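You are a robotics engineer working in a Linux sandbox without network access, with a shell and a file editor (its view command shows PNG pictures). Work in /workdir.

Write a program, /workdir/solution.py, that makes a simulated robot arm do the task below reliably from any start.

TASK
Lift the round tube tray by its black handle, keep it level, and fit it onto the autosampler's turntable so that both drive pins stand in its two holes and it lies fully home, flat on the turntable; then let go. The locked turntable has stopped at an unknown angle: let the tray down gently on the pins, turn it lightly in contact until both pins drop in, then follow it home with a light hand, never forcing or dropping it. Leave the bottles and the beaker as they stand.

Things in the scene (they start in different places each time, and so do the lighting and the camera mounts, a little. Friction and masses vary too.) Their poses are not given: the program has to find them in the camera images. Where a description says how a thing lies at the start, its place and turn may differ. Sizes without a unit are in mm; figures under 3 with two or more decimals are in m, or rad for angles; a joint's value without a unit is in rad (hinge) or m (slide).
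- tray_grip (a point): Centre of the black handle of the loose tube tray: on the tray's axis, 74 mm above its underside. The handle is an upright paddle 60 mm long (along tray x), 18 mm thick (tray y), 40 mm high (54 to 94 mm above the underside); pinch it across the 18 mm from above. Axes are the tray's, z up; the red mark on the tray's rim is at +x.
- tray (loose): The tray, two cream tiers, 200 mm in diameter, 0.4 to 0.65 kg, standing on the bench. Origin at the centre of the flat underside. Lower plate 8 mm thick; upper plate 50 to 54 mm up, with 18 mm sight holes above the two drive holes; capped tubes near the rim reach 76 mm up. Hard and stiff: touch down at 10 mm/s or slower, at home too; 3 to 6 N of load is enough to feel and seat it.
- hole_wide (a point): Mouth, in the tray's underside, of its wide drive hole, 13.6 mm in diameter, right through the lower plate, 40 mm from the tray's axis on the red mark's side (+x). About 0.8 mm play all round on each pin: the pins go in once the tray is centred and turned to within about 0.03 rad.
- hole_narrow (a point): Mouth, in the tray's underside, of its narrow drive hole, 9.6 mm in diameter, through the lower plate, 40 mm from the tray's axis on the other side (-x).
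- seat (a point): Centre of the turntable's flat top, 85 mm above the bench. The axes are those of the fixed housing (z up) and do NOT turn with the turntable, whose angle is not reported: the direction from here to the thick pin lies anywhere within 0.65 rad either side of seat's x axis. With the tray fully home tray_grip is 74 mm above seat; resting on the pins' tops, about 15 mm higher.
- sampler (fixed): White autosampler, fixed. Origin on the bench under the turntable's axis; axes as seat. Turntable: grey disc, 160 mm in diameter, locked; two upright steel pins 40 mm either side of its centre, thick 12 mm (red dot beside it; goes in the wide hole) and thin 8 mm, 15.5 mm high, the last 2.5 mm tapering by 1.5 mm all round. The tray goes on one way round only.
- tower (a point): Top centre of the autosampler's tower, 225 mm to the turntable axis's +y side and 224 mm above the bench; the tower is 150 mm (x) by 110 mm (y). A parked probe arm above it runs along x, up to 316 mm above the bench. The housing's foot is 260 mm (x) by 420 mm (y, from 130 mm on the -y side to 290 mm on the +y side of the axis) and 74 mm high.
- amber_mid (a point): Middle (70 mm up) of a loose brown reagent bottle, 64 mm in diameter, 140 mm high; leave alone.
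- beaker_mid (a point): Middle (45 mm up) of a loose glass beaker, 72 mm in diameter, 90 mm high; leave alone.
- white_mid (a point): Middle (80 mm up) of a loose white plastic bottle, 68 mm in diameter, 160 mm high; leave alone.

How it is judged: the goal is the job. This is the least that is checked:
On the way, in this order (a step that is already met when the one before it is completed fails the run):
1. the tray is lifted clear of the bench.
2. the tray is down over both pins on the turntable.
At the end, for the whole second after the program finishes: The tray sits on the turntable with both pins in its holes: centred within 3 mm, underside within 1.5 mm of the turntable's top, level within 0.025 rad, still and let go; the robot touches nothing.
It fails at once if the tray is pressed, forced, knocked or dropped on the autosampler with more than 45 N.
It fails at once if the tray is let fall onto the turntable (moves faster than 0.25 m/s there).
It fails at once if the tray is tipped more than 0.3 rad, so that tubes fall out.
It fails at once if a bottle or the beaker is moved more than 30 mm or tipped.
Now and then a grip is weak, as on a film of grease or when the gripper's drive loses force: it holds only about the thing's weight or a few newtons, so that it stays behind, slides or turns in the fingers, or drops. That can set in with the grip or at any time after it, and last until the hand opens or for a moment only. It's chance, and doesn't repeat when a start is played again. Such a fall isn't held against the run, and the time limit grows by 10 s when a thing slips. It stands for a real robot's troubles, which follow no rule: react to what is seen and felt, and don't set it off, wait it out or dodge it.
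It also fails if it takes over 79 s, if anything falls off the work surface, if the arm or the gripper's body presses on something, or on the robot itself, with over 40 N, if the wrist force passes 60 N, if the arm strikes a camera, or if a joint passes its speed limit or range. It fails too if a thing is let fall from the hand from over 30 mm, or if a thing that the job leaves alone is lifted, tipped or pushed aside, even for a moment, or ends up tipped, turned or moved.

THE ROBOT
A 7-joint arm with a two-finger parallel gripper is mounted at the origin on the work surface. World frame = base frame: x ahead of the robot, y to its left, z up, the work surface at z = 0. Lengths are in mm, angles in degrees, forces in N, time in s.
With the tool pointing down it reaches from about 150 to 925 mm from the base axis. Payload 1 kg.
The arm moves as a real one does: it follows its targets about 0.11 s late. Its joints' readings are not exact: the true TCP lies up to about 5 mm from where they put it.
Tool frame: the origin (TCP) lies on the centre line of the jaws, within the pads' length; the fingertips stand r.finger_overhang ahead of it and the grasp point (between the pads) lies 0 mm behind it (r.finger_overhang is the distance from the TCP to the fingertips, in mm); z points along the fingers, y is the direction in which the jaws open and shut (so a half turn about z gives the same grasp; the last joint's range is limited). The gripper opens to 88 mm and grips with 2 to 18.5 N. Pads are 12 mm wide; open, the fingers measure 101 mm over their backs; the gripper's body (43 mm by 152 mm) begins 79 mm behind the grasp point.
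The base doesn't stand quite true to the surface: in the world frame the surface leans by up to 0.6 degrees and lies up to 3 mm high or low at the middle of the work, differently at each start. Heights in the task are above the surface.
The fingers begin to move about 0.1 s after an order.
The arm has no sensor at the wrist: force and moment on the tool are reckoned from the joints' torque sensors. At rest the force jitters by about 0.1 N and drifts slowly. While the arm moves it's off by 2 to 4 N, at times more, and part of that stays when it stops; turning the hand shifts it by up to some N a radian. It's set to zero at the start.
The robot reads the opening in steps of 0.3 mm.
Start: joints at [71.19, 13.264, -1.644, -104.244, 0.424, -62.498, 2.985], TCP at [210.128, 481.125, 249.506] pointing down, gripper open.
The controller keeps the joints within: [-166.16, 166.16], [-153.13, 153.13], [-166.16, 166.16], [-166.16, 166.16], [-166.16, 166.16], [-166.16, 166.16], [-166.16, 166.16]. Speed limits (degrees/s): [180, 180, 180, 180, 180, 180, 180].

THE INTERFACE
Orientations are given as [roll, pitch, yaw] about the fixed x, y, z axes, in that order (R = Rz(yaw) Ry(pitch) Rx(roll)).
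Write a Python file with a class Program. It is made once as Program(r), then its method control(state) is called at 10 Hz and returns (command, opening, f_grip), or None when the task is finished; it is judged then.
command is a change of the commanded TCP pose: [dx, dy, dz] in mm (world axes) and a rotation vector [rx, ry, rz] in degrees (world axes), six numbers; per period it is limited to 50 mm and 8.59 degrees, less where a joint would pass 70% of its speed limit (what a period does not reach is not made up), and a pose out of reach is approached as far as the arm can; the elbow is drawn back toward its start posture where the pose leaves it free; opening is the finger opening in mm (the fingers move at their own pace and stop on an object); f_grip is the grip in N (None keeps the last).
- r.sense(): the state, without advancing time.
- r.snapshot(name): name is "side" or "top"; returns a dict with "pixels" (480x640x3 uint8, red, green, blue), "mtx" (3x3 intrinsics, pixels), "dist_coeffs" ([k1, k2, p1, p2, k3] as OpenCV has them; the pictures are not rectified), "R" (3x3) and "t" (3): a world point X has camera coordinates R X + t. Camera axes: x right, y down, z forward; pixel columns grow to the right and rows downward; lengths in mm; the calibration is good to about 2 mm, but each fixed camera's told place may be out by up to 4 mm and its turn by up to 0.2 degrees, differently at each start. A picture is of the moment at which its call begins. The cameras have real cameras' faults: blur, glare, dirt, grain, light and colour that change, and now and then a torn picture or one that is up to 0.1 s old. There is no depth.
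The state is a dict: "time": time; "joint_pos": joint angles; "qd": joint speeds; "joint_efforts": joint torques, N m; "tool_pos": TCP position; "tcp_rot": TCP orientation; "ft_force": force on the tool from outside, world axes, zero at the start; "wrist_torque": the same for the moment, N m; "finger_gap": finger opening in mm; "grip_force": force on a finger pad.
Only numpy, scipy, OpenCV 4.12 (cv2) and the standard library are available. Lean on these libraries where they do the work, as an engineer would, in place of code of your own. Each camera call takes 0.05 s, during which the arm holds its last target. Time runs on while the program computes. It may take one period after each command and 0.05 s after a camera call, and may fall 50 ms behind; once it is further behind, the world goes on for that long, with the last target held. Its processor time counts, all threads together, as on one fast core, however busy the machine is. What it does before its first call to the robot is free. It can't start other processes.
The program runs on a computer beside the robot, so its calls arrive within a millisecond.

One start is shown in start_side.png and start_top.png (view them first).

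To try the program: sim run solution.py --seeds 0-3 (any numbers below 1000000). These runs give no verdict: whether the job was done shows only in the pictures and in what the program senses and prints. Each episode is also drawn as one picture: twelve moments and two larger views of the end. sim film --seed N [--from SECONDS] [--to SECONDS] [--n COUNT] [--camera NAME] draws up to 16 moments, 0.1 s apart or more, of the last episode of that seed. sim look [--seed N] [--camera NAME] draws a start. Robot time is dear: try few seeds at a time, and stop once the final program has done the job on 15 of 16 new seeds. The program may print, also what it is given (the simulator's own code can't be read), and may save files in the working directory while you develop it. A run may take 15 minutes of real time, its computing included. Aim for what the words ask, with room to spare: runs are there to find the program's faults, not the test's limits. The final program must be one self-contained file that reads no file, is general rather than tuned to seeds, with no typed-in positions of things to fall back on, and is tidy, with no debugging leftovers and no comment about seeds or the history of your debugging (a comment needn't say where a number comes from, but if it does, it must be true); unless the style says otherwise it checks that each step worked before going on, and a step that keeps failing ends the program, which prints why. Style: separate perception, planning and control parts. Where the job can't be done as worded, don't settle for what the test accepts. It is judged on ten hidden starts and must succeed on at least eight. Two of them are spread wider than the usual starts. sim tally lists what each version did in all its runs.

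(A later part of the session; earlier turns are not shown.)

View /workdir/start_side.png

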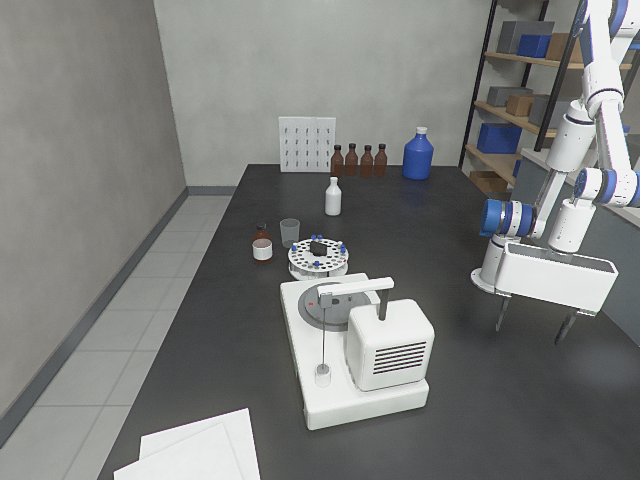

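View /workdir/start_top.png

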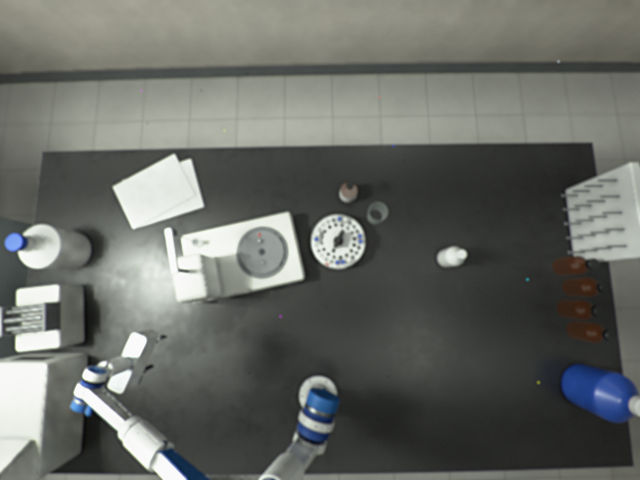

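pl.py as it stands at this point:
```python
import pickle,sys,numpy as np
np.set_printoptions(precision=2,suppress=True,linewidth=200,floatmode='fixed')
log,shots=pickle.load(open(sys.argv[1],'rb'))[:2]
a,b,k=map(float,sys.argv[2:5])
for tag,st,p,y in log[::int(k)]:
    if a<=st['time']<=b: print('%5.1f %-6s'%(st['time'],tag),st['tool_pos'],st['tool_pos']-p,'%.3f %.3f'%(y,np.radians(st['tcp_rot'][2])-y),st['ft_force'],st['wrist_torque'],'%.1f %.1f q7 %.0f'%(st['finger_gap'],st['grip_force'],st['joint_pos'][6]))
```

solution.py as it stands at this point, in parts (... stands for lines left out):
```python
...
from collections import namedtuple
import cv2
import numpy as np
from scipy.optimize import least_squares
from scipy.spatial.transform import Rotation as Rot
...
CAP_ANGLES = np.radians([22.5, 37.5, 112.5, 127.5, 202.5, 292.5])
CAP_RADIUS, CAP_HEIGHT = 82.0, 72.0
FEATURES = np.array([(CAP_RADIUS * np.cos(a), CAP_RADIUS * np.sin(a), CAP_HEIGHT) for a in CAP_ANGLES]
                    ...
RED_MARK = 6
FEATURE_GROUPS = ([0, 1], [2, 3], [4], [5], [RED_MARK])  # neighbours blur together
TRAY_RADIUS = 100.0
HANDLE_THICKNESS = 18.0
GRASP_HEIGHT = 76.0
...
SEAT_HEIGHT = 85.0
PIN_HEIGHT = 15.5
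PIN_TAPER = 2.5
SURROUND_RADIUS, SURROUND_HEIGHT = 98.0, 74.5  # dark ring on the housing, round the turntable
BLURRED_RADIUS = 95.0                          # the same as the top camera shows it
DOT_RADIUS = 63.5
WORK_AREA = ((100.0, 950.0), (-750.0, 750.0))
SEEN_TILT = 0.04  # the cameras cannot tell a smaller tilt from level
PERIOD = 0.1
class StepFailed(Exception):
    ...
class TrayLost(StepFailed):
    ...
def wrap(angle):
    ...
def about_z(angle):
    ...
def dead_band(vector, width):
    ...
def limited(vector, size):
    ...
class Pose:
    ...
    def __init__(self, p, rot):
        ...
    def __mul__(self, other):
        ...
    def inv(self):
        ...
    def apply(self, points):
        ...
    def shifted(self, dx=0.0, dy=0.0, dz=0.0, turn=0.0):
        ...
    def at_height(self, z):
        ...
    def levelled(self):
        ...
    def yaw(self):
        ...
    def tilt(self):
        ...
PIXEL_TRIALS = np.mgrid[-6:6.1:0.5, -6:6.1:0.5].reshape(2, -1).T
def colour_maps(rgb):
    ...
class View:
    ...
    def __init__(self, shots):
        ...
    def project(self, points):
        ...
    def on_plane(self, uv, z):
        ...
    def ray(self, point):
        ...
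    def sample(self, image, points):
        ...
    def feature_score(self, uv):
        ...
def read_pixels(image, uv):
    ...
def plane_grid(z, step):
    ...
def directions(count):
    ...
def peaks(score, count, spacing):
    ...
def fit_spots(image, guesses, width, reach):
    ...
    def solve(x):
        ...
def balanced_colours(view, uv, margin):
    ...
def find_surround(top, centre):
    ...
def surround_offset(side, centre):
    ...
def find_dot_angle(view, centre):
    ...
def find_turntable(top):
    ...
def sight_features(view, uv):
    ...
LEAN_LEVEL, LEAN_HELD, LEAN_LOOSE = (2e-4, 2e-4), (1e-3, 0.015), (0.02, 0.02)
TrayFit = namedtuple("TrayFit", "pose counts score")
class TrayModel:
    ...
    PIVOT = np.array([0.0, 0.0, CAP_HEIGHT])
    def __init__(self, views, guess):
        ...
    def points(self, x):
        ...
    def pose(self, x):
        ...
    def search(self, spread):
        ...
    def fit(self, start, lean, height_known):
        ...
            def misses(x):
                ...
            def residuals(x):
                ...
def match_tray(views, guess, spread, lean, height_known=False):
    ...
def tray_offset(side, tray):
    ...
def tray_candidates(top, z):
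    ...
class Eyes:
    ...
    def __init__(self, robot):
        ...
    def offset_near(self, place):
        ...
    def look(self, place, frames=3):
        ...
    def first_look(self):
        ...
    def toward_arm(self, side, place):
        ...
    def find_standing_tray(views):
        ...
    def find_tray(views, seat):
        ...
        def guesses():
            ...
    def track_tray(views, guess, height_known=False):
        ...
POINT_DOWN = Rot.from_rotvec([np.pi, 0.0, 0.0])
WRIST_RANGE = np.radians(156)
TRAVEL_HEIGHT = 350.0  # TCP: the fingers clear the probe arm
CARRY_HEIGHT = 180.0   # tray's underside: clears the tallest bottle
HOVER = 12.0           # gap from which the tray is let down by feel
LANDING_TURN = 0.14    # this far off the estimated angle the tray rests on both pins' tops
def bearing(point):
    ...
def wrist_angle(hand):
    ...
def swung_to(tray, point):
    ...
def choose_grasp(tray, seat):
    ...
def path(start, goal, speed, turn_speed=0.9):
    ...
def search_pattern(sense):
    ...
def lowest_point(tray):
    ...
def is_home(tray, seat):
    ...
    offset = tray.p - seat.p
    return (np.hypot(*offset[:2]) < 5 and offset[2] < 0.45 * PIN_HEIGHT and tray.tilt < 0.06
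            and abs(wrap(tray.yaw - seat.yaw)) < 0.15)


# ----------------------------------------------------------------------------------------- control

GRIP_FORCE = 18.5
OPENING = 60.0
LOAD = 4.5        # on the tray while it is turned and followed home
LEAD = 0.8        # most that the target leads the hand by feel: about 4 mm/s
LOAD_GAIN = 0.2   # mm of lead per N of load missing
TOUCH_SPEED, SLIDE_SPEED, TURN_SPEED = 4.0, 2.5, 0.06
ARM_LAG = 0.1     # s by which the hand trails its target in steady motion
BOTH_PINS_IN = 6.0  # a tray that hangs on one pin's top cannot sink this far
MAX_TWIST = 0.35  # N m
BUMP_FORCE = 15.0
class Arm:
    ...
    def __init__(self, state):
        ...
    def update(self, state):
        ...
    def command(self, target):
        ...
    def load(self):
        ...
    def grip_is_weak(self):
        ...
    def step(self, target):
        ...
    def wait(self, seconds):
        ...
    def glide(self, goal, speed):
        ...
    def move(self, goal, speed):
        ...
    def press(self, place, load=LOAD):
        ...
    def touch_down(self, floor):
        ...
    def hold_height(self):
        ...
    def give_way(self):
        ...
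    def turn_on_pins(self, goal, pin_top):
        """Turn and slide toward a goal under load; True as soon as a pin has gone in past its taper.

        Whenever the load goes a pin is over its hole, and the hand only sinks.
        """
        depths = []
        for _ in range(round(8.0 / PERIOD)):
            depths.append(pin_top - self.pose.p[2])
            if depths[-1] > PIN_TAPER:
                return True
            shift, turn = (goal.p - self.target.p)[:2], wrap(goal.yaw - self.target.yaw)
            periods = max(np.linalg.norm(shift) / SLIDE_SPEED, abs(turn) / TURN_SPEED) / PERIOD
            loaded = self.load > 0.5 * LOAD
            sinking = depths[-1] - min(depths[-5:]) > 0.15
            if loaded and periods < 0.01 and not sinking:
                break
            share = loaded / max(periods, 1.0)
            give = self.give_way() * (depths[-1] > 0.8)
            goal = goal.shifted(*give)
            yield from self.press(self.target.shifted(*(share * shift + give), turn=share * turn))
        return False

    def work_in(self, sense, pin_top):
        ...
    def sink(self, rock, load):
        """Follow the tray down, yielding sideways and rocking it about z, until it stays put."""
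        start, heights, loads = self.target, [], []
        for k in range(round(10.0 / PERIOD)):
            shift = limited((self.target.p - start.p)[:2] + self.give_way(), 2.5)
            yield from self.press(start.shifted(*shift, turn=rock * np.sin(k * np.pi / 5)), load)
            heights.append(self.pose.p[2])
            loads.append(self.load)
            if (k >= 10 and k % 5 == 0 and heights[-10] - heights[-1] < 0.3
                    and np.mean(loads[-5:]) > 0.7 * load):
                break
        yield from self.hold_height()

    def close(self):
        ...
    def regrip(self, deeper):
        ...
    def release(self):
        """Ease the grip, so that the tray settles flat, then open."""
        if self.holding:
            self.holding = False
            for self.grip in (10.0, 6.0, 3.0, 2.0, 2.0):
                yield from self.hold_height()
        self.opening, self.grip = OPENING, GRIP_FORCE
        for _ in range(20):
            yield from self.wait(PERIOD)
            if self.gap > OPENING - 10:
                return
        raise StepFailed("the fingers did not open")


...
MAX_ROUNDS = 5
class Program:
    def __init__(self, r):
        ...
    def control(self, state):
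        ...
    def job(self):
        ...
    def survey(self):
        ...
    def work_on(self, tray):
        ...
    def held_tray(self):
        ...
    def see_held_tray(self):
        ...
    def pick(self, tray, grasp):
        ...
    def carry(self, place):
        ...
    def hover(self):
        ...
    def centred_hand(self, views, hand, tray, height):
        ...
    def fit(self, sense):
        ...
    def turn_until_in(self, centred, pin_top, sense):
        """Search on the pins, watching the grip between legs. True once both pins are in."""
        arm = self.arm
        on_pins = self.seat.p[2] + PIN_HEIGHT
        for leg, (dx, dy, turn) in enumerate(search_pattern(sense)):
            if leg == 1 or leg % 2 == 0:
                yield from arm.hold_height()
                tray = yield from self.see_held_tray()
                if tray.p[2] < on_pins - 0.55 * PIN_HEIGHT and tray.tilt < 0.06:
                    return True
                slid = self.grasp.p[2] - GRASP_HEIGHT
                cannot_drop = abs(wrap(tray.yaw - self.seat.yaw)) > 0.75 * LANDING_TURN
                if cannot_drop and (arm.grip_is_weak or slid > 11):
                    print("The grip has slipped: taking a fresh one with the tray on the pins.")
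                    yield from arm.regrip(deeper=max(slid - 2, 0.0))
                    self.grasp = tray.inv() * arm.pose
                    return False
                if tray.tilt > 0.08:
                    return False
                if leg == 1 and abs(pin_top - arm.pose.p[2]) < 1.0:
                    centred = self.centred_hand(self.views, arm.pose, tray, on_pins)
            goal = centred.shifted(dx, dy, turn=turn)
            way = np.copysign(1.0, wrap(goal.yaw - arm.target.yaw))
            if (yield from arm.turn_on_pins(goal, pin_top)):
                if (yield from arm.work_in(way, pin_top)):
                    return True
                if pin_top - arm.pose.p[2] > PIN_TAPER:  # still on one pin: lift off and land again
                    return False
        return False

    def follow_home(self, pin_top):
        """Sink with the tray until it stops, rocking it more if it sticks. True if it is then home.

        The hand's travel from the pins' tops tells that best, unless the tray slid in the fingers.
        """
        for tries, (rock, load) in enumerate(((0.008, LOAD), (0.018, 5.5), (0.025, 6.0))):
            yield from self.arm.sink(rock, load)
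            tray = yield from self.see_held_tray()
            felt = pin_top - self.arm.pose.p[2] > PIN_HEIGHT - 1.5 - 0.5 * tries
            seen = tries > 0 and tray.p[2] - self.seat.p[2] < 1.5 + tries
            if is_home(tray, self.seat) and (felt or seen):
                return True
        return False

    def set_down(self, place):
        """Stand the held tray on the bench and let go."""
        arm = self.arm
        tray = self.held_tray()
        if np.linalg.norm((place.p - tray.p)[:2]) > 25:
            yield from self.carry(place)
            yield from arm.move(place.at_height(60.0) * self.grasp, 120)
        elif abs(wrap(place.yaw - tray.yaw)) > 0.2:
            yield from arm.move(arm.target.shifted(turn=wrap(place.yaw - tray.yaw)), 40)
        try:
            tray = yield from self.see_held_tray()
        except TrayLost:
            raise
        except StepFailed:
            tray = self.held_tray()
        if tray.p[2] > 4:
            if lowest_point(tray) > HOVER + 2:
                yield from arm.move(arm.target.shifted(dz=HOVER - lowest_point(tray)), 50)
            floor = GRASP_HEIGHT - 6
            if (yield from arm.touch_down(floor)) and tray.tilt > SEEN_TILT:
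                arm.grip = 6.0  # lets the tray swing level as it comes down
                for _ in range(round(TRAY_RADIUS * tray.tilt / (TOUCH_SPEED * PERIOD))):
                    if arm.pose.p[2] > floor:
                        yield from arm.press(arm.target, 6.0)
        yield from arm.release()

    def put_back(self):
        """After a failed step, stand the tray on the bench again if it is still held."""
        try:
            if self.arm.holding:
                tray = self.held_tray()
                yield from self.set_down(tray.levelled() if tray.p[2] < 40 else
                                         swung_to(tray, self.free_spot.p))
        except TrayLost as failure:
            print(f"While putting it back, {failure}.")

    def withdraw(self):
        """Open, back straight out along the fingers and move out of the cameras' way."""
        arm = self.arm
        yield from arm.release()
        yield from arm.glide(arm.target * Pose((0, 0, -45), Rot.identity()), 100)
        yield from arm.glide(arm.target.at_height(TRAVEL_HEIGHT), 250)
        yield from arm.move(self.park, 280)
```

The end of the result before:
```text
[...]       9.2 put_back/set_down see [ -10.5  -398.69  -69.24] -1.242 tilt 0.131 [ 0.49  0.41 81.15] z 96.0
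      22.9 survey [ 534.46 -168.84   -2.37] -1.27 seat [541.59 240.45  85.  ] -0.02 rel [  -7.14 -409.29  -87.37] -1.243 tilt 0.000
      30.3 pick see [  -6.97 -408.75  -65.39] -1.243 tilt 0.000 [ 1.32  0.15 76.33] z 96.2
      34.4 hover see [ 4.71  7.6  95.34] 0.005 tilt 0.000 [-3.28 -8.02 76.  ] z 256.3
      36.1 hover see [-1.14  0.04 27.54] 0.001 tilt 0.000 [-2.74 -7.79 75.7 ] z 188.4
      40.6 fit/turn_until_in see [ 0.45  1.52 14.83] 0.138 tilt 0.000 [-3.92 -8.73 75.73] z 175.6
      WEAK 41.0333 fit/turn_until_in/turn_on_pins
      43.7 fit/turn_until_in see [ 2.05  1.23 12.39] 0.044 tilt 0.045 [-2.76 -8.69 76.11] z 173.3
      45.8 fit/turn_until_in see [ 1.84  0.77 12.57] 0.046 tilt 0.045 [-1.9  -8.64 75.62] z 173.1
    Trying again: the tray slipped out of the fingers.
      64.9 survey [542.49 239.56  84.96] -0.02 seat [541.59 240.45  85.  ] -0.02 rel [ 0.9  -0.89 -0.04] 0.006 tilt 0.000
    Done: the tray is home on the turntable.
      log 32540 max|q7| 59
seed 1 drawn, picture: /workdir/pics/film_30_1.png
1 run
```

```bash
cd /workdir; python3 pl.py data/r_32540.pkl 6.5 20 4 | cut -c1-180; python3 pl.py data/r_32540.pkl 41 62 5 | cut -c1-190
```

```text
  6.6 pick/move [ 534.46 -168.62   76.18] [-0.04  0.04  0.18] -1.273 -0.000 [-8.36  7.45 -0.24] [ 0.24  0.23 -0.71] 60.1 0.0 q7 52
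  7.0 pick/close [ 534.56 -168.61   75.66] [ 0.06  0.05 -0.34] -1.273 0.000 [-7.94  8.25  0.24] [ 0.20  0.19 -0.64] 48.3 0.0 q7 53
  7.4 pick/close [ 534.30 -168.74   75.83] [-0.20 -0.08 -0.17] -1.273 -0.001 [-8.54  6.97  0.03] [ 0.04  0.39 -0.71] 17.9 18.5 q7 54
  7.8 pick/move [ 533.05 -168.00   88.03] [-1.45  0.66 -6.06] -1.273 0.000 [-6.90  6.87 -2.96] [ 0.05  0.18 -0.55] 17.9 18.5 q7 54
  8.2 pick/move [ 534.88 -168.65   96.07] [0.38 0.01 0.07] -1.273 0.000 [-6.78  6.37 -3.51] [ 0.05  0.19 -0.57] 17.9 18.5 q7 55
  9.4 put_back/set_down/touch_down [ 534.65 -168.59   95.66] [0.15 0.08 0.46] -1.273 0.000 [-8.00  6.40 -2.94] [ 0.03  0.21 -0.65] 17.9 18.5 q7 55
  9.8 put_back/set_down/touch_down [ 534.62 -168.65   94.10] [0.12 0.02 0.50] -1.273 -0.000 [-8.03  6.69 -2.35] [-0.01  0.22 -0.65] 17.9 18.5 q7 56
 10.2 put_back/set_down/touch_down [ 534.68 -168.65   92.72] [0.18 0.01 0.72] -1.273 -0.000 [-8.29  5.93 -2.64] [ 0.01  0.22 -0.68] 17.9 18.5 q7 56
 10.6 put_back/set_down/touch_down [ 534.84 -168.66   91.56] [0.34 0.00 1.16] -1.273 0.000 [-7.92  6.63 -2.25] [-0.00  0.24 -0.65] 17.9 18.5 q7 56
 11.0 put_back/set_down/touch_down [ 534.65 -168.63   89.30] [0.15 0.04 0.50] -1.273 0.000 [-6.94  6.72 -2.68] [ 0.05  0.21 -0.57] 17.9 18.5 q7 57
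 11.4 put_back/set_down/touch_down [ 534.64 -168.62   87.64] [0.14 0.04 0.44] -1.273 0.000 [-6.77  6.25 -2.98] [ 0.07  0.20 -0.55] 17.9 18.5 q7 57
 11.8 put_back/set_down/touch_down [ 534.63 -168.63   86.04] [0.13 0.03 0.44] -1.273 0.000 [-6.67  6.16 -3.58] [ 0.11  0.21 -0.55] 17.9 18.5 q7 57
 12.2 put_back/set_down/touch_down [ 534.63 -168.64   84.43] [0.13 0.02 0.43] -1.273 -0.000 [-6.61  5.21 -3.32] [ 0.08  0.21 -0.54] 17.9 18.5 q7 57
 12.6 put_back/set_down/touch_down [ 534.63 -168.64   82.83] [0.13 0.03 0.43] -1.273 -0.000 [-7.24  5.40 -2.41] [-0.00  0.22 -0.60] 17.9 18.5 q7 57
 13.0 put_back/set_down/touch_down [ 534.68 -168.59   81.28] [0.18 0.07 0.48] -1.273 0.000 [-7.68  6.24 -1.72] [ 0.02  0.26 -0.65] 17.9 18.5 q7 57
 13.4 put_back/set_down [ 535.11 -168.56   80.51] [0.49 0.06 0.31] -1.273 0.000 [-9.03  6.92  3.66] [ 0.18  0.48 -0.65] 17.9 6.0 q7 58
 13.8 put_back/set_down [ 535.17 -168.63   80.48] [ 0.54 -0.01 -0.37] -1.273 0.000 [-8.01  6.87  3.33] [ 0.11  0.26 -0.66] 17.9 6.0 q7 58
 14.2 put_back/set_down [ 535.07 -168.67   80.49] [ 0.44 -0.05  0.18] -1.273 0.000 [-6.76  6.76  2.82] [ 0.08  0.07 -0.64] 17.9 6.0 q7 58
 14.6 put_back/set_down [ 534.83 -168.78   80.50] [ 0.20 -0.16  0.18] -1.273 -0.000 [-6.92  6.62  2.74] [ 0.05  0.06 -0.68] 17.9 6.0 q7 58
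 15.0 put_back/set_down [ 534.82 -168.78   80.49] [ 0.19 -0.16  0.08] -1.273 -0.000 [-6.68  6.31  2.75] [ 0.01  0.03 -0.66] 17.9 6.0 q7 58
 15.4 put_back/set_down [ 534.66 -168.77   80.49] [ 0.03 -0.15  0.14] -1.273 -0.000 [-6.85  5.93  2.91] [-0.03  0.01 -0.65] 17.9 6.0 q7 58
 15.8 put_back/set_down [ 534.62 -168.78   80.49] [-0.01 -0.16  0.06] -1.273 -0.000 [-7.02  5.59  2.89] [-0.05  0.03 -0.67] 17.9 6.0 q7 58
 16.2 put_back/set_down [ 534.61 -168.77   80.48] [-0.02 -0.15  0.07] -1.273 -0.000 [-7.04  5.33  2.85] [-0.08  0.04 -0.67] 17.9 6.0 q7 58
 16.6 put_back/set_down [ 534.63 -168.75   80.49] [-0.00 -0.13  0.06] -1.273 -0.000 [-7.16  5.11  2.80] [-0.12  0.05 -0.69] 17.9 6.0 q7 58
 17.0 put_back/set_down/release/hold_height [ 534.52 -168.73   80.49] [-0.11 -0.11  0.00] -1.273 -0.000 [-7.34  4.86  2.91] [-0.14  0.04 -0.72] 18.2 2.0 q7 58
 17.4 put_back/set_down/release [ 533.14 -167.88   79.75] [-1.48  0.74 -0.74] -1.273 0.000 [-8.51  6.16  1.20] [ 0.09  0.23 -0.70] 47.3 0.0 q7 58
 17.8 withdraw [ 533.43 -168.24   85.52] [ -1.19   0.38 -10.52] -1.273 -0.000 [-8.99  8.07 -0.19] [ 0.20  0.23 -0.74] 60.1 0.0 q7 58
 18.2 withdraw [ 535.03 -168.62  126.30] [ 0.40  0.00 -3.74] -1.273 0.000 [-8.35  5.74  0.61] [ 0.11  0.22 -0.67] 60.1 0.0 q7 58
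 18.6 withdraw [ 534.40 -168.57  192.48] [ -0.22   0.05 -29.30] -1.273 -0.000 [-8.34  6.21 -1.45] [ 0.26  0.20 -0.68] 60.1 0.0 q7 58
 19.0 withdraw [ 534.87 -169.01  311.69] [  0.24  -0.39 -20.49] -1.273 -0.001 [-7.19  4.56  0.57] [ 0.09  0.19 -0.61] 60.1 0.0 q7 58
 19.4 withdraw/move [ 533.60 -166.57  350.36] [ 3.04 -6.10  0.36] -1.242 -0.020 [-6.53  6.29 -0.31] [ 0.18  0.17 -0.52] 60.1 0.0 q7 58
 19.8 withdraw/move [ 508.79 -117.32  350.07] [  9.57 -19.58   0.07] -1.007 -0.073 [-8.93  5.06 -1.39] [ 0.24  0.25 -0.64] 60.1 0.0 q7 53
 41.1 fit/turn_until_in/turn_on_pins [538.60 232.69 175.46] [-0.30 -0.19 -0.09] 0.082 0.006 [-3.98  0.80  0.35] [-0.01  0.07  0.02] 17.9 2.0 q7 22
 41.6 fit/turn_until_in/turn_on_pins [538.09 233.39 174.18] [-0.40  0.34 -0.02] 0.052 0.006 [-6.75  1.66 -0.52] [ 0.13  0.29 -0.01] 17.9 2.0 q7 23
 42.1 fit/turn_until_in/turn_on_pins [537.99 233.27 173.92] [-0.33 -0.07 -0.06] 0.022 0.006 [-7.00  1.66  0.64] [ 0.15  0.25 -0.00] 17.9 2.0 q7 25
 42.6 fit/turn_until_in/turn_on_pins [537.75 232.85 173.58] [-0.29 -0.34 -0.06] -0.008 0.005 [-7.95  1.86  0.32] [0.11 0.35 0.04] 18.2 2.0 q7 27
 43.1 fit/turn_until_in/turn_on_pins [537.65 232.97 173.33] [-0.22 -0.09 -0.07] -0.029 0.001 [-9.20  1.17  0.29] [ 0.09  0.49 -0.06] 18.4 2.1 q7 28
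 43.9 fit/turn_until_in/turn_on_pins [537.72 233.00 173.31] [-0.28 -0.06 -0.08] -0.041 0.006 [-9.30  0.85  0.64] [ 0.06  0.51 -0.08] 18.4 2.1 q7 28
 44.4 fit/turn_until_in/turn_on_pins [537.81 232.91 173.12] [-0.30 -0.10 -0.17] -0.071 0.006 [-9.98  1.67  1.10] [ 0.08  0.61 -0.07] 18.7 2.1 q7 30
 44.9 fit/turn_until_in/turn_on_pins [538.13 232.90 173.09] [-0.25 -0.08  0.01] -0.101 0.006 [-9.10  0.39  0.59] [ 0.08  0.72 -0.14] 19.0 2.1 q7 32
 45.8 fit/turn_until_in [538.36 232.89 173.08] [-0.21 -0.08 -0.01] -0.119 -0.000 [-8.88  0.27  1.23] [ 0.08  0.70 -0.14] 19.2 2.2 q7 33
 46.3 fit/turn_until_in/work_in [538.74 233.09 172.92] [-0.27  0.10 -0.35] -0.094 -0.004 [-11.11   1.11   1.79] [ 0.14  0.86 -0.16] 19.0 2.0 q7 32
 46.8 fit/turn_until_in/work_in [539.12 233.03 172.85] [ 0.14  0.03 -0.33] -0.076 -0.004 [-10.05   0.31   1.30] [ 0.11  0.77 -0.18] 19.0 2.0 q7 31
 47.3 fit/turn_until_in/work_in [539.08 232.72 172.90] [ 0.10 -0.26 -0.07] -0.058 -0.004 [-8.69  0.51 -0.35] [ 0.14  0.59 -0.18] 18.7 2.0 q7 30
 47.8 fit/turn_until_in/work_in [538.95 232.74 172.79] [-0.06 -0.18 -0.11] -0.040 -0.004 [-7.36 -0.26  0.46] [ 0.06  0.42 -0.21] 18.4 2.0 q7 29
 48.3 fit/turn_until_in/work_in [538.87 232.70 172.70] [-0.13 -0.20 -0.17] -0.022 -0.004 [-6.28  0.35  0.63] [ 0.06  0.26 -0.14] 18.2 2.0 q7 28
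 48.8 fit/turn_until_in/work_in [538.71 232.67 172.54] [-0.21 -0.15 -0.16] -0.004 -0.003 [-6.29  0.41  0.47] [ 0.05  0.28 -0.12] 18.2 2.0 q7 27
 49.3 fit/turn_until_in/work_in [538.59 232.73 172.45] [-0.25 -0.04 -0.24] -0.007 0.005 [-5.90  0.04 -0.26] [ 0.03  0.25 -0.10] 18.2 2.0 q7 27
 49.8 fit/turn_until_in/work_in [539.18 231.81 172.51] [ 0.24 -0.47 -0.12] -0.025 0.003 [-3.51 -1.17  0.02] [-0.09 -0.30 -0.23] 17.9 2.0 q7 28
 50.3 fit/turn_until_in/work_in [539.00 231.79 172.52] [-0.03 -0.23 -0.10] -0.043 0.003 [-3.92 -1.15  0.36] [-0.15 -0.35 -0.19] 17.9 2.0 q7 29
 50.8 fit/turn_until_in/work_in [538.84 231.82 172.58] [-0.16 -0.16 -0.22] -0.061 0.003 [-3.21 -1.87  1.03] [-0.20 -0.49 -0.21] 18.2 2.0 q7 30
 51.3 fit/turn_until_in/work_in [538.70 231.80 172.64] [-0.22 -0.11 -0.09] -0.079 0.003 [-3.25 -1.06  0.79] [-0.17 -0.42 -0.16] 18.4 2.1 q7 31
 51.8 fit/turn_until_in/work_in [538.59 231.75 172.67] [-0.22 -0.09  0.06] -0.097 0.003 [-4.07 -0.47  0.48] [-0.16 -0.28 -0.12] 18.4 2.1 q7 32
 52.3 fit/turn_until_in/work_in [538.46 231.79 172.68] [-0.23 -0.02  0.04] -0.115 0.004 [-4.17 -0.74 -0.10] [-0.15 -0.25 -0.15] 18.7 2.1 q7 33
 52.8 fit/turn_until_in/work_in [538.35 231.77 172.67] [-0.26 -0.04 -0.23] -0.133 0.003 [-5.04 -0.25  0.56] [-0.14 -0.13 -0.12] 19.0 2.2 q7 34
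 53.3 fit/turn_until_in/work_in [538.24 231.79 172.68] [-0.24 -0.00 -0.07] -0.151 0.003 [-5.82  0.57  0.87] [-0.11 -0.11 -0.08] 19.0 2.2 q7 35
 53.8 fit/turn_until_in/work_in [538.20 231.79 172.69] [-0.24 -0.00 -0.13] -0.169 0.004 [-6.68  0.79  1.27] [-0.09 -0.06 -0.13] 19.2 2.3 q7 36
 54.3 fit/turn_until_in/work_in [538.14 231.81 172.67] [-0.22  0.02 -0.06] -0.187 0.003 [-6.81  1.17  0.24] [-0.00 -0.01 -0.14] 19.5 2.3 q7 37
 54.8 fit/turn_until_in/work_in [538.11 231.83 172.67] [-0.21  0.03 -0.06] -0.191 -0.004 [-7.06  0.99 -0.04] [ 0.03  0.11 -0.15] 19.5 2.3 q7 37
 55.3 fit/turn_until_in/work_in [538.46 231.85 172.61] [ 0.14  0.05 -0.48] -0.173 -0.004 [-7.94  2.08  1.02] [ 0.09  0.33 -0.10] 19.2 1.9 q7 36
 55.8 fit/turn_until_in/work_in [538.53 231.82 172.62] [0.20 0.01 0.00] -0.155 -0.004 [-6.14  2.99 -0.17] [ 0.18  0.02 -0.07] 19.0 1.8 q7 35
 56.3 fit/turn_until_in/work_in [538.36 231.75 172.62] [ 0.03 -0.06 -0.12] -0.137 -0.003 [-5.77  4.13  0.40] [ 0.18 -0.02  0.01] 19.0 1.8 q7 34
 56.8 fit/turn_until_in/work_in [538.22 231.76 172.59] [-0.11 -0.04 -0.04] -0.119 -0.003 [-5.30  3.06  0.09] [ 0.19  0.04 -0.02] 18.7 1.9 q7 33
 57.3 fit/turn_until_in/work_in [538.19 231.77 172.57] [-0.15 -0.04 -0.04] -0.101 -0.003 [-5.19  3.77 -0.15] [0.23 0.04 0.02] 18.4 1.9 q7 33
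 57.8 fit/turn_until_in/work_in [538.16 231.70 172.56] [-0.18 -0.11 -0.17] -0.083 -0.003 [-4.34  4.38  0.89] [ 0.23 -0.07  0.11] 18.4 1.9 q7 32
 58.3 fit/turn_until_in/work_in [538.00 231.65 172.56] [-0.25 -0.11 -0.20] -0.065 -0.003 [-4.96  5.05  0.29] [ 0.24 -0.07  0.14] 18.2 1.9 q7 31
 58.8 fit/turn_until_in/work_in [537.92 231.59 172.56] [-0.23 -0.12 -0.07] -0.047 -0.003 [-4.15  4.33 -0.33] [ 0.26 -0.04  0.11] 17.9 2.0 q7 30
 59.3 fit/turn_until_in/work_in [537.92 231.47 172.52] [-0.18 -0.20 -0.06] -0.029 -0.004 [-4.97  3.19  0.34] [0.20 0.08 0.01] 17.9 2.0 q7 29
 59.8 fit/turn_until_in/work_in [537.85 231.40 172.50] [-0.17 -0.18 -0.11] -0.011 -0.004 [-4.64  3.13  0.01] [0.19 0.12 0.02] 18.2 2.0 q7 28
 60.3 move   [537.79 231.37 172.49] [-0.18 -0.17 -1.03] 0.004 -0.001 [-5.10  2.19 -1.18] [ 0.14  0.15 -0.05] 18.2 2.1 q7 27
 60.8 move   [536.63 231.13 187.74] [-1.34 -0.41 -3.82] 0.004 0.001 [-7.30  0.22 -3.28] [ 0.07  0.41 -0.12] 16.8 0.0 q7 26
 61.3 withdraw/release [538.16 231.65 193.41] [0.18 0.11 0.85] 0.004 0.000 [-6.63  1.48 -0.60] [ 0.05  0.23 -0.05] 48.3 0.0 q7 26
 61.8 withdraw [537.95 231.54 221.98] [ -0.02  -0.03 -11.28] 0.004 0.000 [-5.00  0.41  0.37] [ 0.01  0.10 -0.07] 60.1 0.0 q7 26
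```

```bash
cd /workdir; python3 - <<'E'
s=open('solution.py').read()
def rep(a,b):
    global s
    assert s.count(a)==1,(a,s.count(a)); s=s.replace(a,b)
def between(a,b,new):
    global s
    assert s.count(a)==1,a
    i=s.index(a); j=s.index(b,i); s=s[:i]+new+s[j:]
rep("GRIP_FORCE = 18.5\n","GRIP_FORCE = 18.5\nEASY_GRIP = 7.0  # lets a supported tray swing flat\n")
rep("        depths = []\n","        depths, start_twist = [], self.twist\n")
rep("            if loaded and periods < 0.01 and not sinking:\n","            binding = np.sign(turn) * (start_twist - self.twist) > 1.5 * MAX_TWIST\n            if binding or (loaded and periods < 0.01 and not sinking):\n")
rep("self.give_way(), 2.5)","self.give_way(), 5.0)")
between("            if (yield from arm.turn_on_pins(goal, pin_top)):","    def set_down",'''            if (yield from arm.turn_on_pins(goal, pin_top)):
                if (yield from arm.work_in(way, pin_top)):
                    return True
                if pin_top - arm.pose.p[2] > PIN_TAPER:  # stuck on one pin, unless it slid down unfelt
                    yield from arm.hold_height()
                    return is_home((yield from self.see_held_tray()), self.seat)
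        return False

    def follow_home(self, pin_top):
        """Sink with the tray until it stops; if it sticks, ease the grip and rock it. True if home.

        The hand's travel from the pins' tops tells that best, unless the tray slid in the fingers.
        """
        arm = self.arm
        stages = ((0.008, LOAD, GRIP_FORCE), (0.016, 5.5, EASY_GRIP), (0.024, 6.0, EASY_GRIP))
        for stage, (rock, load, grip) in enumerate(stages):
            arm.grip = grip
            yield from arm.sink(rock, load)
            tray = yield from self.see_held_tray()
            felt = pin_top - arm.pose.p[2] > PIN_HEIGHT - 1.5
            seen = stage > 0 and tray.p[2] - self.seat.p[2] < 1.5 + stage
            if is_home(tray, self.seat) and (felt or seen):
                return True
        arm.grip = GRIP_FORCE
        yield from arm.wait(0.3)
        return False

''')
between("            floor = GRASP_HEIGHT - 6","        yield from arm.release()\n\n    def put_back",'''            if (yield from arm.touch_down(floor=GRASP_HEIGHT - 6)) and tray.tilt > SEEN_TILT:
                arm.grip = EASY_GRIP
                yield from arm.sink(0.0, LOAD)
''')
rep("            for self.grip in (10.0, 6.0, 3.0, 2.0, 2.0):\n","            for grip in (EASY_GRIP, 5.0, 3.0, 2.0, 2.0):\n                self.grip = grip\n")
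rep('''            if self.arm.holding:
''','''            if self.arm.holding:
                self.arm.grip = GRIP_FORCE
''')
open('solution.py','w').write(s)
E
sed -n '/^# -* planning/,$p' solution.py; awk 'length>112' solution.py
```

```text
# ---------------------------------------------------------------------------------------- planning

POINT_DOWN = Rot.from_rotvec([np.pi, 0.0, 0.0])
WRIST_RANGE = np.radians(156)
TRAVEL_HEIGHT = 350.0  # TCP: the fingers clear the probe arm
CARRY_HEIGHT = 180.0   # tray's underside: clears the tallest bottle
HOVER = 12.0           # gap from which the tray is let down by feel
LANDING_TURN = 0.14    # this far off the estimated angle the tray rests on both pins' tops


def bearing(point):
    return np.arctan2(point[1], point[0])


def wrist_angle(hand):
    """The hand's turn relative to the arm's vertical plane; the last joint limits it."""
    return wrap(hand.yaw - bearing(hand.p))


def swung_to(tray, point):
    """The level pose at a point that the held tray gets to without turning the wrist."""
    return Pose(point, about_z(tray.yaw + bearing(point) - bearing(tray.p)))


def choose_grasp(tray, seat):
    """The hand's pose in the tray's frame, and the turn the tray must first get on the bench (0 if
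    the last joint's range allows it to be fitted in one go)."""
    grasps = [Pose((0, 0, GRASP_HEIGHT), about_z(turn) * POINT_DOWN) for turn in (0.0, np.pi)]
    angles = [(wrist_angle(tray * g), wrist_angle(seat * g)) for g in grasps]
    direct = [(abs(end - start), k) for k, (start, end) in enumerate(angles)
              if abs(start) < WRIST_RANGE and abs(end) < WRIST_RANGE - 0.5 * LANDING_TURN]
    if direct:
        return grasps[min(direct)[1]], 0.0
    k = int(np.argmin([abs(start) for start, _ in angles]))
    return grasps[k], np.copysign(0.8, angles[k][0]) - angles[k][0]


def path(start, goal, speed, turn_speed=0.9):
    """Smooth straight path, a pose per period, turning the way round that the last joint allows."""
    ends = (start, goal)
    wrist = [wrist_angle(e) for e in ends]
    yaw = [bearing(e.p) + w for e, w in zip(ends, wrist)]
    lean = [(e.rot * (about_z(y) * POINT_DOWN).inv()).as_rotvec() for e, y in zip(ends, yaw)]
    distance = np.linalg.norm(goal.p - start.p)
    duration = max(0.4, distance / speed, np.sqrt(distance / 200),
                   abs(yaw[1] - yaw[0]) / turn_speed, abs(wrist[1] - wrist[0]) / turn_speed,
                   np.linalg.norm(lean[1] - lean[0]) / 0.3)
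    count = int(np.ceil(duration / PERIOD))
    for s in 0.5 - 0.5 * np.cos(np.pi * np.arange(1, count + 1) / count):
        p, turn, tip = ((1 - s) * a + s * b for a, b in ((start.p, goal.p), yaw, lean))
        yield Pose(p, Rot.from_rotvec(tip) * about_z(turn) * POINT_DOWN)


def search_pattern(sense):
    """Offsets (dx, dy, turn) to go through on the pins: a turn up to and past the estimated angle,
    then small turns to and fro on widening circles round the estimated centre."""
    pattern = [(0.0, 0.0, 0.0), (0.0, 0.0, 0.09 * sense)]
    for radius, count in ((2.2, 6), (4.0, 10)):
        for k, (x, y, _) in enumerate(radius * directions(count)):
            pattern.append((x, y, 0.03 * sense * (-1) ** k))
    return pattern


def lowest_point(tray):
    return tray.p[2] - TRAY_RADIUS * np.sin(tray.tilt)


def is_home(tray, seat):
    """Home as far as the cameras can tell; on the pins' tops the tray is 15 mm higher, or tips."""
    offset = tray.p - seat.p
    return (np.hypot(*offset[:2]) < 5 and offset[2] < 0.45 * PIN_HEIGHT and tray.tilt < 0.06
            and abs(wrap(tray.yaw - seat.yaw)) < 0.15)


# ----------------------------------------------------------------------------------------- control

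GRIP_FORCE = 18.5
EASY_GRIP = 7.0  # lets a supported tray swing flat
OPENING = 60.0
LOAD = 4.5        # on the tray while it is turned and followed home
LEAD = 0.8        # most that the target leads the hand by feel: about 4 mm/s
LOAD_GAIN = 0.2   # mm of lead per N of load missing
TOUCH_SPEED, SLIDE_SPEED, TURN_SPEED = 4.0, 2.5, 0.06
ARM_LAG = 0.1     # s by which the hand trails its target in steady motion
BOTH_PINS_IN = 6.0  # a tray that hangs on one pin's top cannot sink this far
MAX_TWIST = 0.35  # N m
BUMP_FORCE = 15.0


class Arm:
    """Motions, as generators that yield the commanded TCP pose once per period."""

    def __init__(self, state):
        self.update(state)
        self.target = self.pose
        self.opening, self.grip = state["finger_gap"], GRIP_FORCE
        self.holding = False
        self.unloaded = self.force  # the vertical force read with the tray hanging free

    def update(self, state):
        self.pose = Pose(state["tool_pos"], Rot.from_euler("xyz", state["tcp_rot"], degrees=True))
        self.force, self.twist = state["ft_force"][2], state["wrist_torque"][2]
        self.gap, self.pad_force = state["finger_gap"], state["grip_force"]

    def command(self, target):
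        turn = (target.rot * self.target.rot.inv()).as_rotvec(degrees=True)
        change = [*(target.p - self.target.p), *turn]
        self.target = target
        return change, self.opening, self.grip

    @property
    def load(self):
        return self.force - self.unloaded

    @property
    def grip_is_weak(self):
        return self.pad_force < 0.5 * self.grip

    def step(self, target):
        yield target
        if self.holding and self.gap < 0.6 * HANDLE_THICKNESS:
            self.holding = False
            raise TrayLost("the tray slipped out of the fingers")

    def wait(self, seconds):
        for _ in range(round(seconds / PERIOD)):
            yield from self.step(self.target)

    def glide(self, goal, speed):
        """Move without waiting for the arm to catch up; backs off if it bumps on the way down."""
        lowering, start_force = goal.p[2] < self.target.p[2] - 3, self.force
        for target in path(self.target, goal, speed):
            yield from self.step(target)
            if lowering and self.force - start_force > BUMP_FORCE:
                yield from self.step(self.pose.shifted(dz=3.0))
                raise StepFailed("bumped into something on the way down")

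    def move(self, goal, speed):
        """Move and come to rest; makes up for any motion that the controller cut short."""
        for _ in range(3):
            yield from self.glide(goal, speed)
            yield from self.wait(0.3)
            turn_error = (self.pose.rot * goal.rot.inv()).magnitude()
            if np.linalg.norm(self.pose.p - goal.p) < 3 and turn_error < 0.015:
                return
            yield from self.wait(0.3)
            self.target = self.pose
        raise StepFailed("the arm could not reach its goal")

    def press(self, place, load=LOAD):
        """One period at a place's x, y and turn, moving in z so as to hold a load.

        The arm builds up force for as long as it lags its target, so the lead is taken from the
        measured height: no lead keeps the load as it is.
        """
        lead = np.clip(LOAD_GAIN * (load - self.load), -LEAD, LEAD)
        yield from self.step(place.at_height(self.pose.p[2] - lead))

    def touch_down(self, floor):
        """Go down slowly until a load is felt; False if the TCP gets to the floor height first.

        The steady descent gives the unloaded force, and shows how far the target kept here is from
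        the controller's own, which holding a load must know to a tenth of a millimetre.
        """
        forces, trails = [], []
        while self.pose.p[2] > floor:
            before = self.pose.p[2]
            z = max(self.target.p[2] - TOUCH_SPEED * PERIOD, before - 2 * LEAD)
            yield from self.step(self.target.at_height(z))
            stalled = before - self.pose.p[2] < 0.5 * TOUCH_SPEED * PERIOD
            forces.append(self.force)
            trails.append(self.pose.p - self.target.p - (0, 0, TOUCH_SPEED * ARM_LAG))
            if len(forces) > 5:
                self.unloaded = np.median(forces[max(len(forces) - 14, 0):-4])
                if self.load > (0.5 if stalled else 1.3) * LOAD:
                    if len(trails) >= 16:
                        self.target = self.target.shifted(*np.median(trails[-14:-4], axis=0))
                    return True
            if len(forces) > 15 / PERIOD:
                raise StepFailed("the arm is not coming down")
        return False

    def hold_height(self):
        """Stop building up load, as before a look."""
        yield from self.step(self.target.at_height(self.pose.p[2]))

    def give_way(self):
        """The sideways step that lets the target follow the hand where the pins push it."""
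        return limited(0.4 * dead_band((self.pose.p - self.target.p)[:2], 0.2), 0.25)

    def turn_on_pins(self, goal, pin_top):
        """Turn and slide toward a goal under load; True as soon as a pin has gone in past its taper.

        Whenever the load goes a pin is over its hole, and the hand only sinks.
        """
        depths, start_twist = [], self.twist
        for _ in range(round(8.0 / PERIOD)):
            depths.append(pin_top - self.pose.p[2])
            if depths[-1] > PIN_TAPER:
                return True
            shift, turn = (goal.p - self.target.p)[:2], wrap(goal.yaw - self.target.yaw)
            periods = max(np.linalg.norm(shift) / SLIDE_SPEED, abs(turn) / TURN_SPEED) / PERIOD
            loaded = self.load > 0.5 * LOAD
            sinking = depths[-1] - min(depths[-5:]) > 0.15
            binding = np.sign(turn) * (start_twist - self.twist) > 1.5 * MAX_TWIST
            if binding or (loaded and periods < 0.01 and not sinking):
                break
            share = loaded / max(periods, 1.0)
            give = self.give_way() * (depths[-1] > 0.8)
            goal = goal.shifted(*give)
            yield from self.press(self.target.shifted(*(share * shift + give), turn=share * turn))
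        return False

    def work_in(self, sense, pin_top):
        """With a pin caught, turn about it until both are in; True if they are.

        The hand yields sideways, and turns back where the tray binds or rides up again.
        """
        start_yaw, start_twist = self.target.yaw, self.twist
        for way in (sense, -sense, sense):
            deepest = 0.0
            for _ in range(round(6.0 / PERIOD)):
                depth = pin_top - self.pose.p[2]
                if depth > BOTH_PINS_IN:
                    return True
                deepest = max(deepest, depth)
                if (way * (start_twist - self.twist) > MAX_TWIST or depth < deepest - 1.0
                        or way * wrap(self.target.yaw - start_yaw) > 0.1):
                    break
                turn = way * 0.6 * TURN_SPEED * PERIOD * (self.load > 0.4 * LOAD)
                yield from self.press(self.target.shifted(*self.give_way(), turn=turn))
        return False

    def sink(self, rock, load):
        """Follow the tray down, yielding sideways and rocking it about z, until it stays put."""
        start, heights, loads = self.target, [], []
        for k in range(round(10.0 / PERIOD)):
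            shift = limited((self.target.p - start.p)[:2] + self.give_way(), 5.0)
            yield from self.press(start.shifted(*shift, turn=rock * np.sin(k * np.pi / 5)), load)
            heights.append(self.pose.p[2])
            loads.append(self.load)
            if (k >= 10 and k % 5 == 0 and heights[-10] - heights[-1] < 0.3
                    and np.mean(loads[-5:]) > 0.7 * load):
                break
        yield from self.hold_height()

    def close(self):
        """Pinch the handle and check that it is what the fingers stopped on."""
        self.opening, self.grip = 0.0, GRIP_FORCE
        yield from self.wait(0.4)
        for _ in range(15):
            before = self.gap
            yield from self.wait(0.2)
            if abs(self.gap - before) < 0.2:
                break
        if abs(self.gap - HANDLE_THICKNESS) > 3:
            raise StepFailed(f"the fingers closed to {self.gap:.0f} mm, not on the handle")
        self.holding = True

    def regrip(self, deeper):
        """Take a fresh grip on a supported tray; the fingers stay close, so that it cannot tip."""
        self.holding, self.opening = False, HANDLE_THICKNESS + 8
        for _ in range(3):
            yield from self.hold_height()
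        yield from self.glide(self.target.shifted(dz=-deeper), 25)
        yield from self.close()

    def release(self):
        """Ease the grip, so that the tray settles flat, then open."""
        if self.holding:
            self.holding = False
            for grip in (EASY_GRIP, 5.0, 3.0, 2.0, 2.0):
                self.grip = grip
                yield from self.hold_height()
        self.opening, self.grip = OPENING, GRIP_FORCE
        for _ in range(20):
            yield from self.wait(PERIOD)
            if self.gap > OPENING - 10:
                return
        raise StepFailed("the fingers did not open")


# ----------------------------------------------------------------------------------------- the job

MAX_ROUNDS = 5


class Program:
    def __init__(self, r):
        self.eyes = Eyes(r)
        self.arm = Arm(r.sense())
        self.park = self.arm.pose.at_height(TRAVEL_HEIGHT)
        self.seat = None       # the tray's pose when it is home
        self.free_spot = None  # where the tray first stood
        self.grasp = None      # the hand's pose in the tray's frame, as last seen
        self.aim = None        # where the arm puts a point, less where the top camera puts it
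        self.views = None      # the latest look
        self.steps = self.job()

    def control(self, state):
        self.arm.update(state)
        target = next(self.steps, None)
        return None if target is None else self.arm.command(target)

    def job(self):
        """Look, work on the tray and withdraw, until the tray is seen to be home."""
        try:
            for rounds_left in range(MAX_ROUNDS, -1, -1):
                tray = yield from self.survey()
                if is_home(tray, self.seat):
                    print("Done: the tray is home on the turntable.")
                    return
                if not rounds_left:
                    raise StepFailed(f"the tray is still not home after {MAX_ROUNDS} tries")
                try:
                    yield from self.work_on(tray)
                except StepFailed as failure:
                    print(f"Trying again: {failure}.")
                    yield from self.put_back()
                yield from self.withdraw()
        except StepFailed as failure:
            print(f"Stopping: {failure}.")

    def survey(self):
        """With the arm out of the way, find the tray, and at first the turntable too."""
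        for _ in range(4):
            if self.seat is None:
                self.views, tray, self.seat = self.eyes.first_look()
                self.free_spot = tray
            else:
                self.views = self.eyes.look(self.seat.p)
                tray = self.eyes.find_tray(self.views, self.seat)
            yield from self.arm.wait(PERIOD)
            if tray is not None and self.seat is not None:
                return tray
        raise StepFailed(f"the {'tray' if tray is None else 'turntable'} cannot be seen")

    def work_on(self, tray):
        grasp, first_turn = choose_grasp(tray, self.seat)
        yield from self.pick(tray, grasp)
        if first_turn:
            print("The last joint's range is too short: turning the tray on the bench first.")
            turned = Pose(self.free_spot.p, about_z(self.held_tray().yaw + first_turn))
            yield from self.set_down(turned)
            return
        yield from self.carry(self.seat)
        for side in (1, -1, 1):
            yield from self.hover()
            if (yield from self.fit(sense=side * np.copysign(1.0, wrist_angle(self.arm.pose)))):
                yield from self.arm.release()
                return
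            rise = max(self.seat.p[2] + PIN_HEIGHT + HOVER - lowest_point(self.held_tray()), HOVER)
            yield from self.arm.move(self.arm.target.shifted(dz=rise), 30)
        raise StepFailed("the pins did not go in")

    def held_tray(self):
        return self.arm.pose * self.grasp.inv()

    def see_held_tray(self):
        """Measure the held tray and update the grasp."""
        for _ in range(3):
            guess = self.held_tray()
            self.views = self.eyes.look(guess.p)
            tray = self.eyes.track_tray(self.views, guess)
            if tray is not None:
                self.grasp = tray.inv() * self.arm.pose
                across = tray.rot.apply([0.0, 1.0, 0.0])  # the fingers centre the handle this way
                self.aim = self.aim + across * (self.grasp.p[1] - self.aim @ across)
            yield from self.arm.wait(PERIOD)
            if tray is not None:
                return tray
        raise StepFailed("the held tray cannot be seen")

    def pick(self, tray, grasp):
        """Pinch the handle, lift a little and check that the tray came along."""
        arm = self.arm
        if tray.tilt < 0.05:
            tray = tray.levelled().at_height(0.0 if tray.p[2] < 20 else tray.p[2])
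        elif tray.tilt > 0.6:
            raise StepFailed("the tray has tipped over")
        if self.aim is None:
            self.aim = self.eyes.toward_arm(self.views[1], tray.p)
        hand = (tray * grasp).shifted(*self.aim[:2])
        above = hand * Pose((0, 0, -45), Rot.identity())
        arm.opening = OPENING
        yield from arm.glide(arm.target.at_height(TRAVEL_HEIGHT), 250)
        yield from arm.glide(above.at_height(TRAVEL_HEIGHT), 280)
        yield from arm.move(above, 220)
        yield from arm.move(hand, 60)
        yield from arm.close()
        self.grasp = tray.inv() * arm.pose
        clear = 20.0 + TRAY_RADIUS * np.sin(tray.tilt)
        yield from arm.move(arm.target.shifted(dz=clear), 40)
        if tray.tilt > 0.01:
            yield from arm.move(tray.levelled().shifted(dz=clear) * self.grasp, 40)
        lifted = yield from self.see_held_tray()
        slid = lifted.p[2] < tray.p[2] + clear - 9 or lifted.tilt > 0.08
        if tray.p[2] < 20 and (slid or arm.grip_is_weak):
            raise StepFailed("the grip did not hold as the tray was lifted")

    def carry(self, place):
        """Take the tray, level, over everything on the bench to above a place."""
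        nearly_there = np.linalg.norm((place.p - self.held_tray().p)[:2]) < 50
        height = place.p[2] + PIN_HEIGHT + 2 * HOVER if nearly_there else CARRY_HEIGHT
        hand = place.at_height(height) * self.grasp
        yield from self.arm.glide(self.arm.target.at_height(hand.p[2]), 130)
        yield from self.arm.move(hand, 200)

    def hover(self):
        """Bring the tray level, centred and at the turntable's angle to just above the pins."""
        goal = self.seat.shifted(dz=PIN_HEIGHT + HOVER)
        for _ in range(6):
            tray = yield from self.see_held_tray()
            if is_home(tray, self.seat):  # it has slid down over the pins
                return
            error = goal.p - tray.p
            turn = wrap(goal.yaw - tray.yaw)
            if np.hypot(*error[:2]) < 2.5 and abs(error[2]) < 3 and abs(turn) < 0.03 and tray.tilt < SEEN_TILT:
                return
            if tray.tilt < SEEN_TILT:
                hand = self.arm.pose.shifted(*error, turn=turn)
            else:
                hand = goal.shifted(dz=TRAY_RADIUS * np.sin(tray.tilt) * (tray.tilt > 0.08)) * self.grasp
            if hand.tilt > 0.35:
                break
            yield from self.arm.move(hand, 70)
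        raise StepFailed("the tray does not stay put in the fingers")

    def centred_hand(self, views, hand, tray, height):
        """The hand's pose that centres the tray on the seat, at the seat's angle.

        The tray was seen in these views while the hand had this pose; it is measured again at its
        true height, felt on the pins, which takes out the parallax, unless it has slid meanwhile.
        """
        if abs(height - tray.p[2]) < 6:
            guess = tray.shifted(*(views[0].ray(tray.p) * (height - tray.p[2])))
            tray = self.eyes.track_tray(views, guess, height_known=True) or guess
        return hand.shifted(*(self.seat.p - tray.p)[:2], turn=wrap(self.seat.yaw - tray.yaw))

    def fit(self, sense):
        """Land on the pins, turn until they drop in and follow the tray home. True if it is home."""
        arm = self.arm
        on_pins = self.seat.p[2] + PIN_HEIGHT
        views, hand, tray = self.views, arm.pose, self.held_tray()
        landing = hand.shifted(*(self.seat.p - tray.p)[:2],
                               turn=wrap(self.seat.yaw - tray.yaw) - sense * LANDING_TURN)
        if not is_home(tray, self.seat):
            yield from arm.glide(landing, 20)
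        if not (yield from arm.touch_down(floor=hand.p[2] - HOVER - PIN_HEIGHT - 8)):
            raise StepFailed("no contact was felt where the turntable should be")
        yield from arm.hold_height()
        pin_top = arm.pose.p[2]
        centred = self.centred_hand(views, hand, tray, on_pins + hand.p[2] - pin_top)
        if not (yield from self.turn_until_in(centred, pin_top, sense)):
            return False
        return (yield from self.follow_home(pin_top))

    def turn_until_in(self, centred, pin_top, sense):
        """Search on the pins, watching the grip between legs. True once both pins are in."""
        arm = self.arm
        on_pins = self.seat.p[2] + PIN_HEIGHT
        for leg, (dx, dy, turn) in enumerate(search_pattern(sense)):
            if leg == 1 or leg % 2 == 0:
                yield from arm.hold_height()
                tray = yield from self.see_held_tray()
                if tray.p[2] < on_pins - 0.55 * PIN_HEIGHT and tray.tilt < 0.06:
                    return True
                slid = self.grasp.p[2] - GRASP_HEIGHT
                cannot_drop = abs(wrap(tray.yaw - self.seat.yaw)) > 0.75 * LANDING_TURN
                if cannot_drop and (arm.grip_is_weak or slid > 11):
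                    print("The grip has slipped: taking a fresh one with the tray on the pins.")
                    yield from arm.regrip(deeper=max(slid - 2, 0.0))
                    self.grasp = tray.inv() * arm.pose
                    return False
                if tray.tilt > 0.08:
                    return False
                if leg == 1 and abs(pin_top - arm.pose.p[2]) < 1.0:
                    centred = self.centred_hand(self.views, arm.pose, tray, on_pins)
            goal = centred.shifted(dx, dy, turn=turn)
            way = np.copysign(1.0, wrap(goal.yaw - arm.target.yaw))
            if (yield from arm.turn_on_pins(goal, pin_top)):
                if (yield from arm.work_in(way, pin_top)):
                    return True
                if pin_top - arm.pose.p[2] > PIN_TAPER:  # stuck on one pin, unless it slid down unfelt
                    yield from arm.hold_height()
                    return is_home((yield from self.see_held_tray()), self.seat)
        return False

    def follow_home(self, pin_top):
        """Sink with the tray until it stops; if it sticks, ease the grip and rock it. True if home.

        The hand's travel from the pins' tops tells that best, unless the tray slid in the fingers.
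        """
        arm = self.arm
        stages = ((0.008, LOAD, GRIP_FORCE), (0.016, 5.5, EASY_GRIP), (0.024, 6.0, EASY_GRIP))
        for stage, (rock, load, grip) in enumerate(stages):
            arm.grip = grip
            yield from arm.sink(rock, load)
            tray = yield from self.see_held_tray()
            felt = pin_top - arm.pose.p[2] > PIN_HEIGHT - 1.5
            seen = stage > 0 and tray.p[2] - self.seat.p[2] < 1.5 + stage
            if is_home(tray, self.seat) and (felt or seen):
                return True
        arm.grip = GRIP_FORCE
        yield from arm.wait(0.3)
        return False

    def set_down(self, place):
        """Stand the held tray on the bench and let go."""
        arm = self.arm
        tray = self.held_tray()
        if np.linalg.norm((place.p - tray.p)[:2]) > 25:
            yield from self.carry(place)
            yield from arm.move(place.at_height(60.0) * self.grasp, 120)
        elif abs(wrap(place.yaw - tray.yaw)) > 0.2:
            yield from arm.move(arm.target.shifted(turn=wrap(place.yaw - tray.yaw)), 40)
        try:
            tray = yield from self.see_held_tray()
        except TrayLost:
            raise
        except StepFailed:
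            tray = self.held_tray()
        if tray.p[2] > 4:
            if lowest_point(tray) > HOVER + 2:
                yield from arm.move(arm.target.shifted(dz=HOVER - lowest_point(tray)), 50)
            if (yield from arm.touch_down(floor=GRASP_HEIGHT - 6)) and tray.tilt > SEEN_TILT:
                arm.grip = EASY_GRIP
                yield from arm.sink(0.0, LOAD)
        yield from arm.release()

    def put_back(self):
        """After a failed step, stand the tray on the bench again if it is still held."""
        try:
            if self.arm.holding:
                self.arm.grip = GRIP_FORCE
                tray = self.held_tray()
                yield from self.set_down(tray.levelled() if tray.p[2] < 40 else
                                         swung_to(tray, self.free_spot.p))
        except TrayLost as failure:
            print(f"While putting it back, {failure}.")

    def withdraw(self):
        """Open, back straight out along the fingers and move out of the cameras' way."""
        arm = self.arm
        yield from arm.release()
        yield from arm.glide(arm.target * Pose((0, 0, -45), Rot.identity()), 100)
        yield from arm.glide(arm.target.at_height(TRAVEL_HEIGHT), 250)
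        yield from arm.move(self.park, 280)
```

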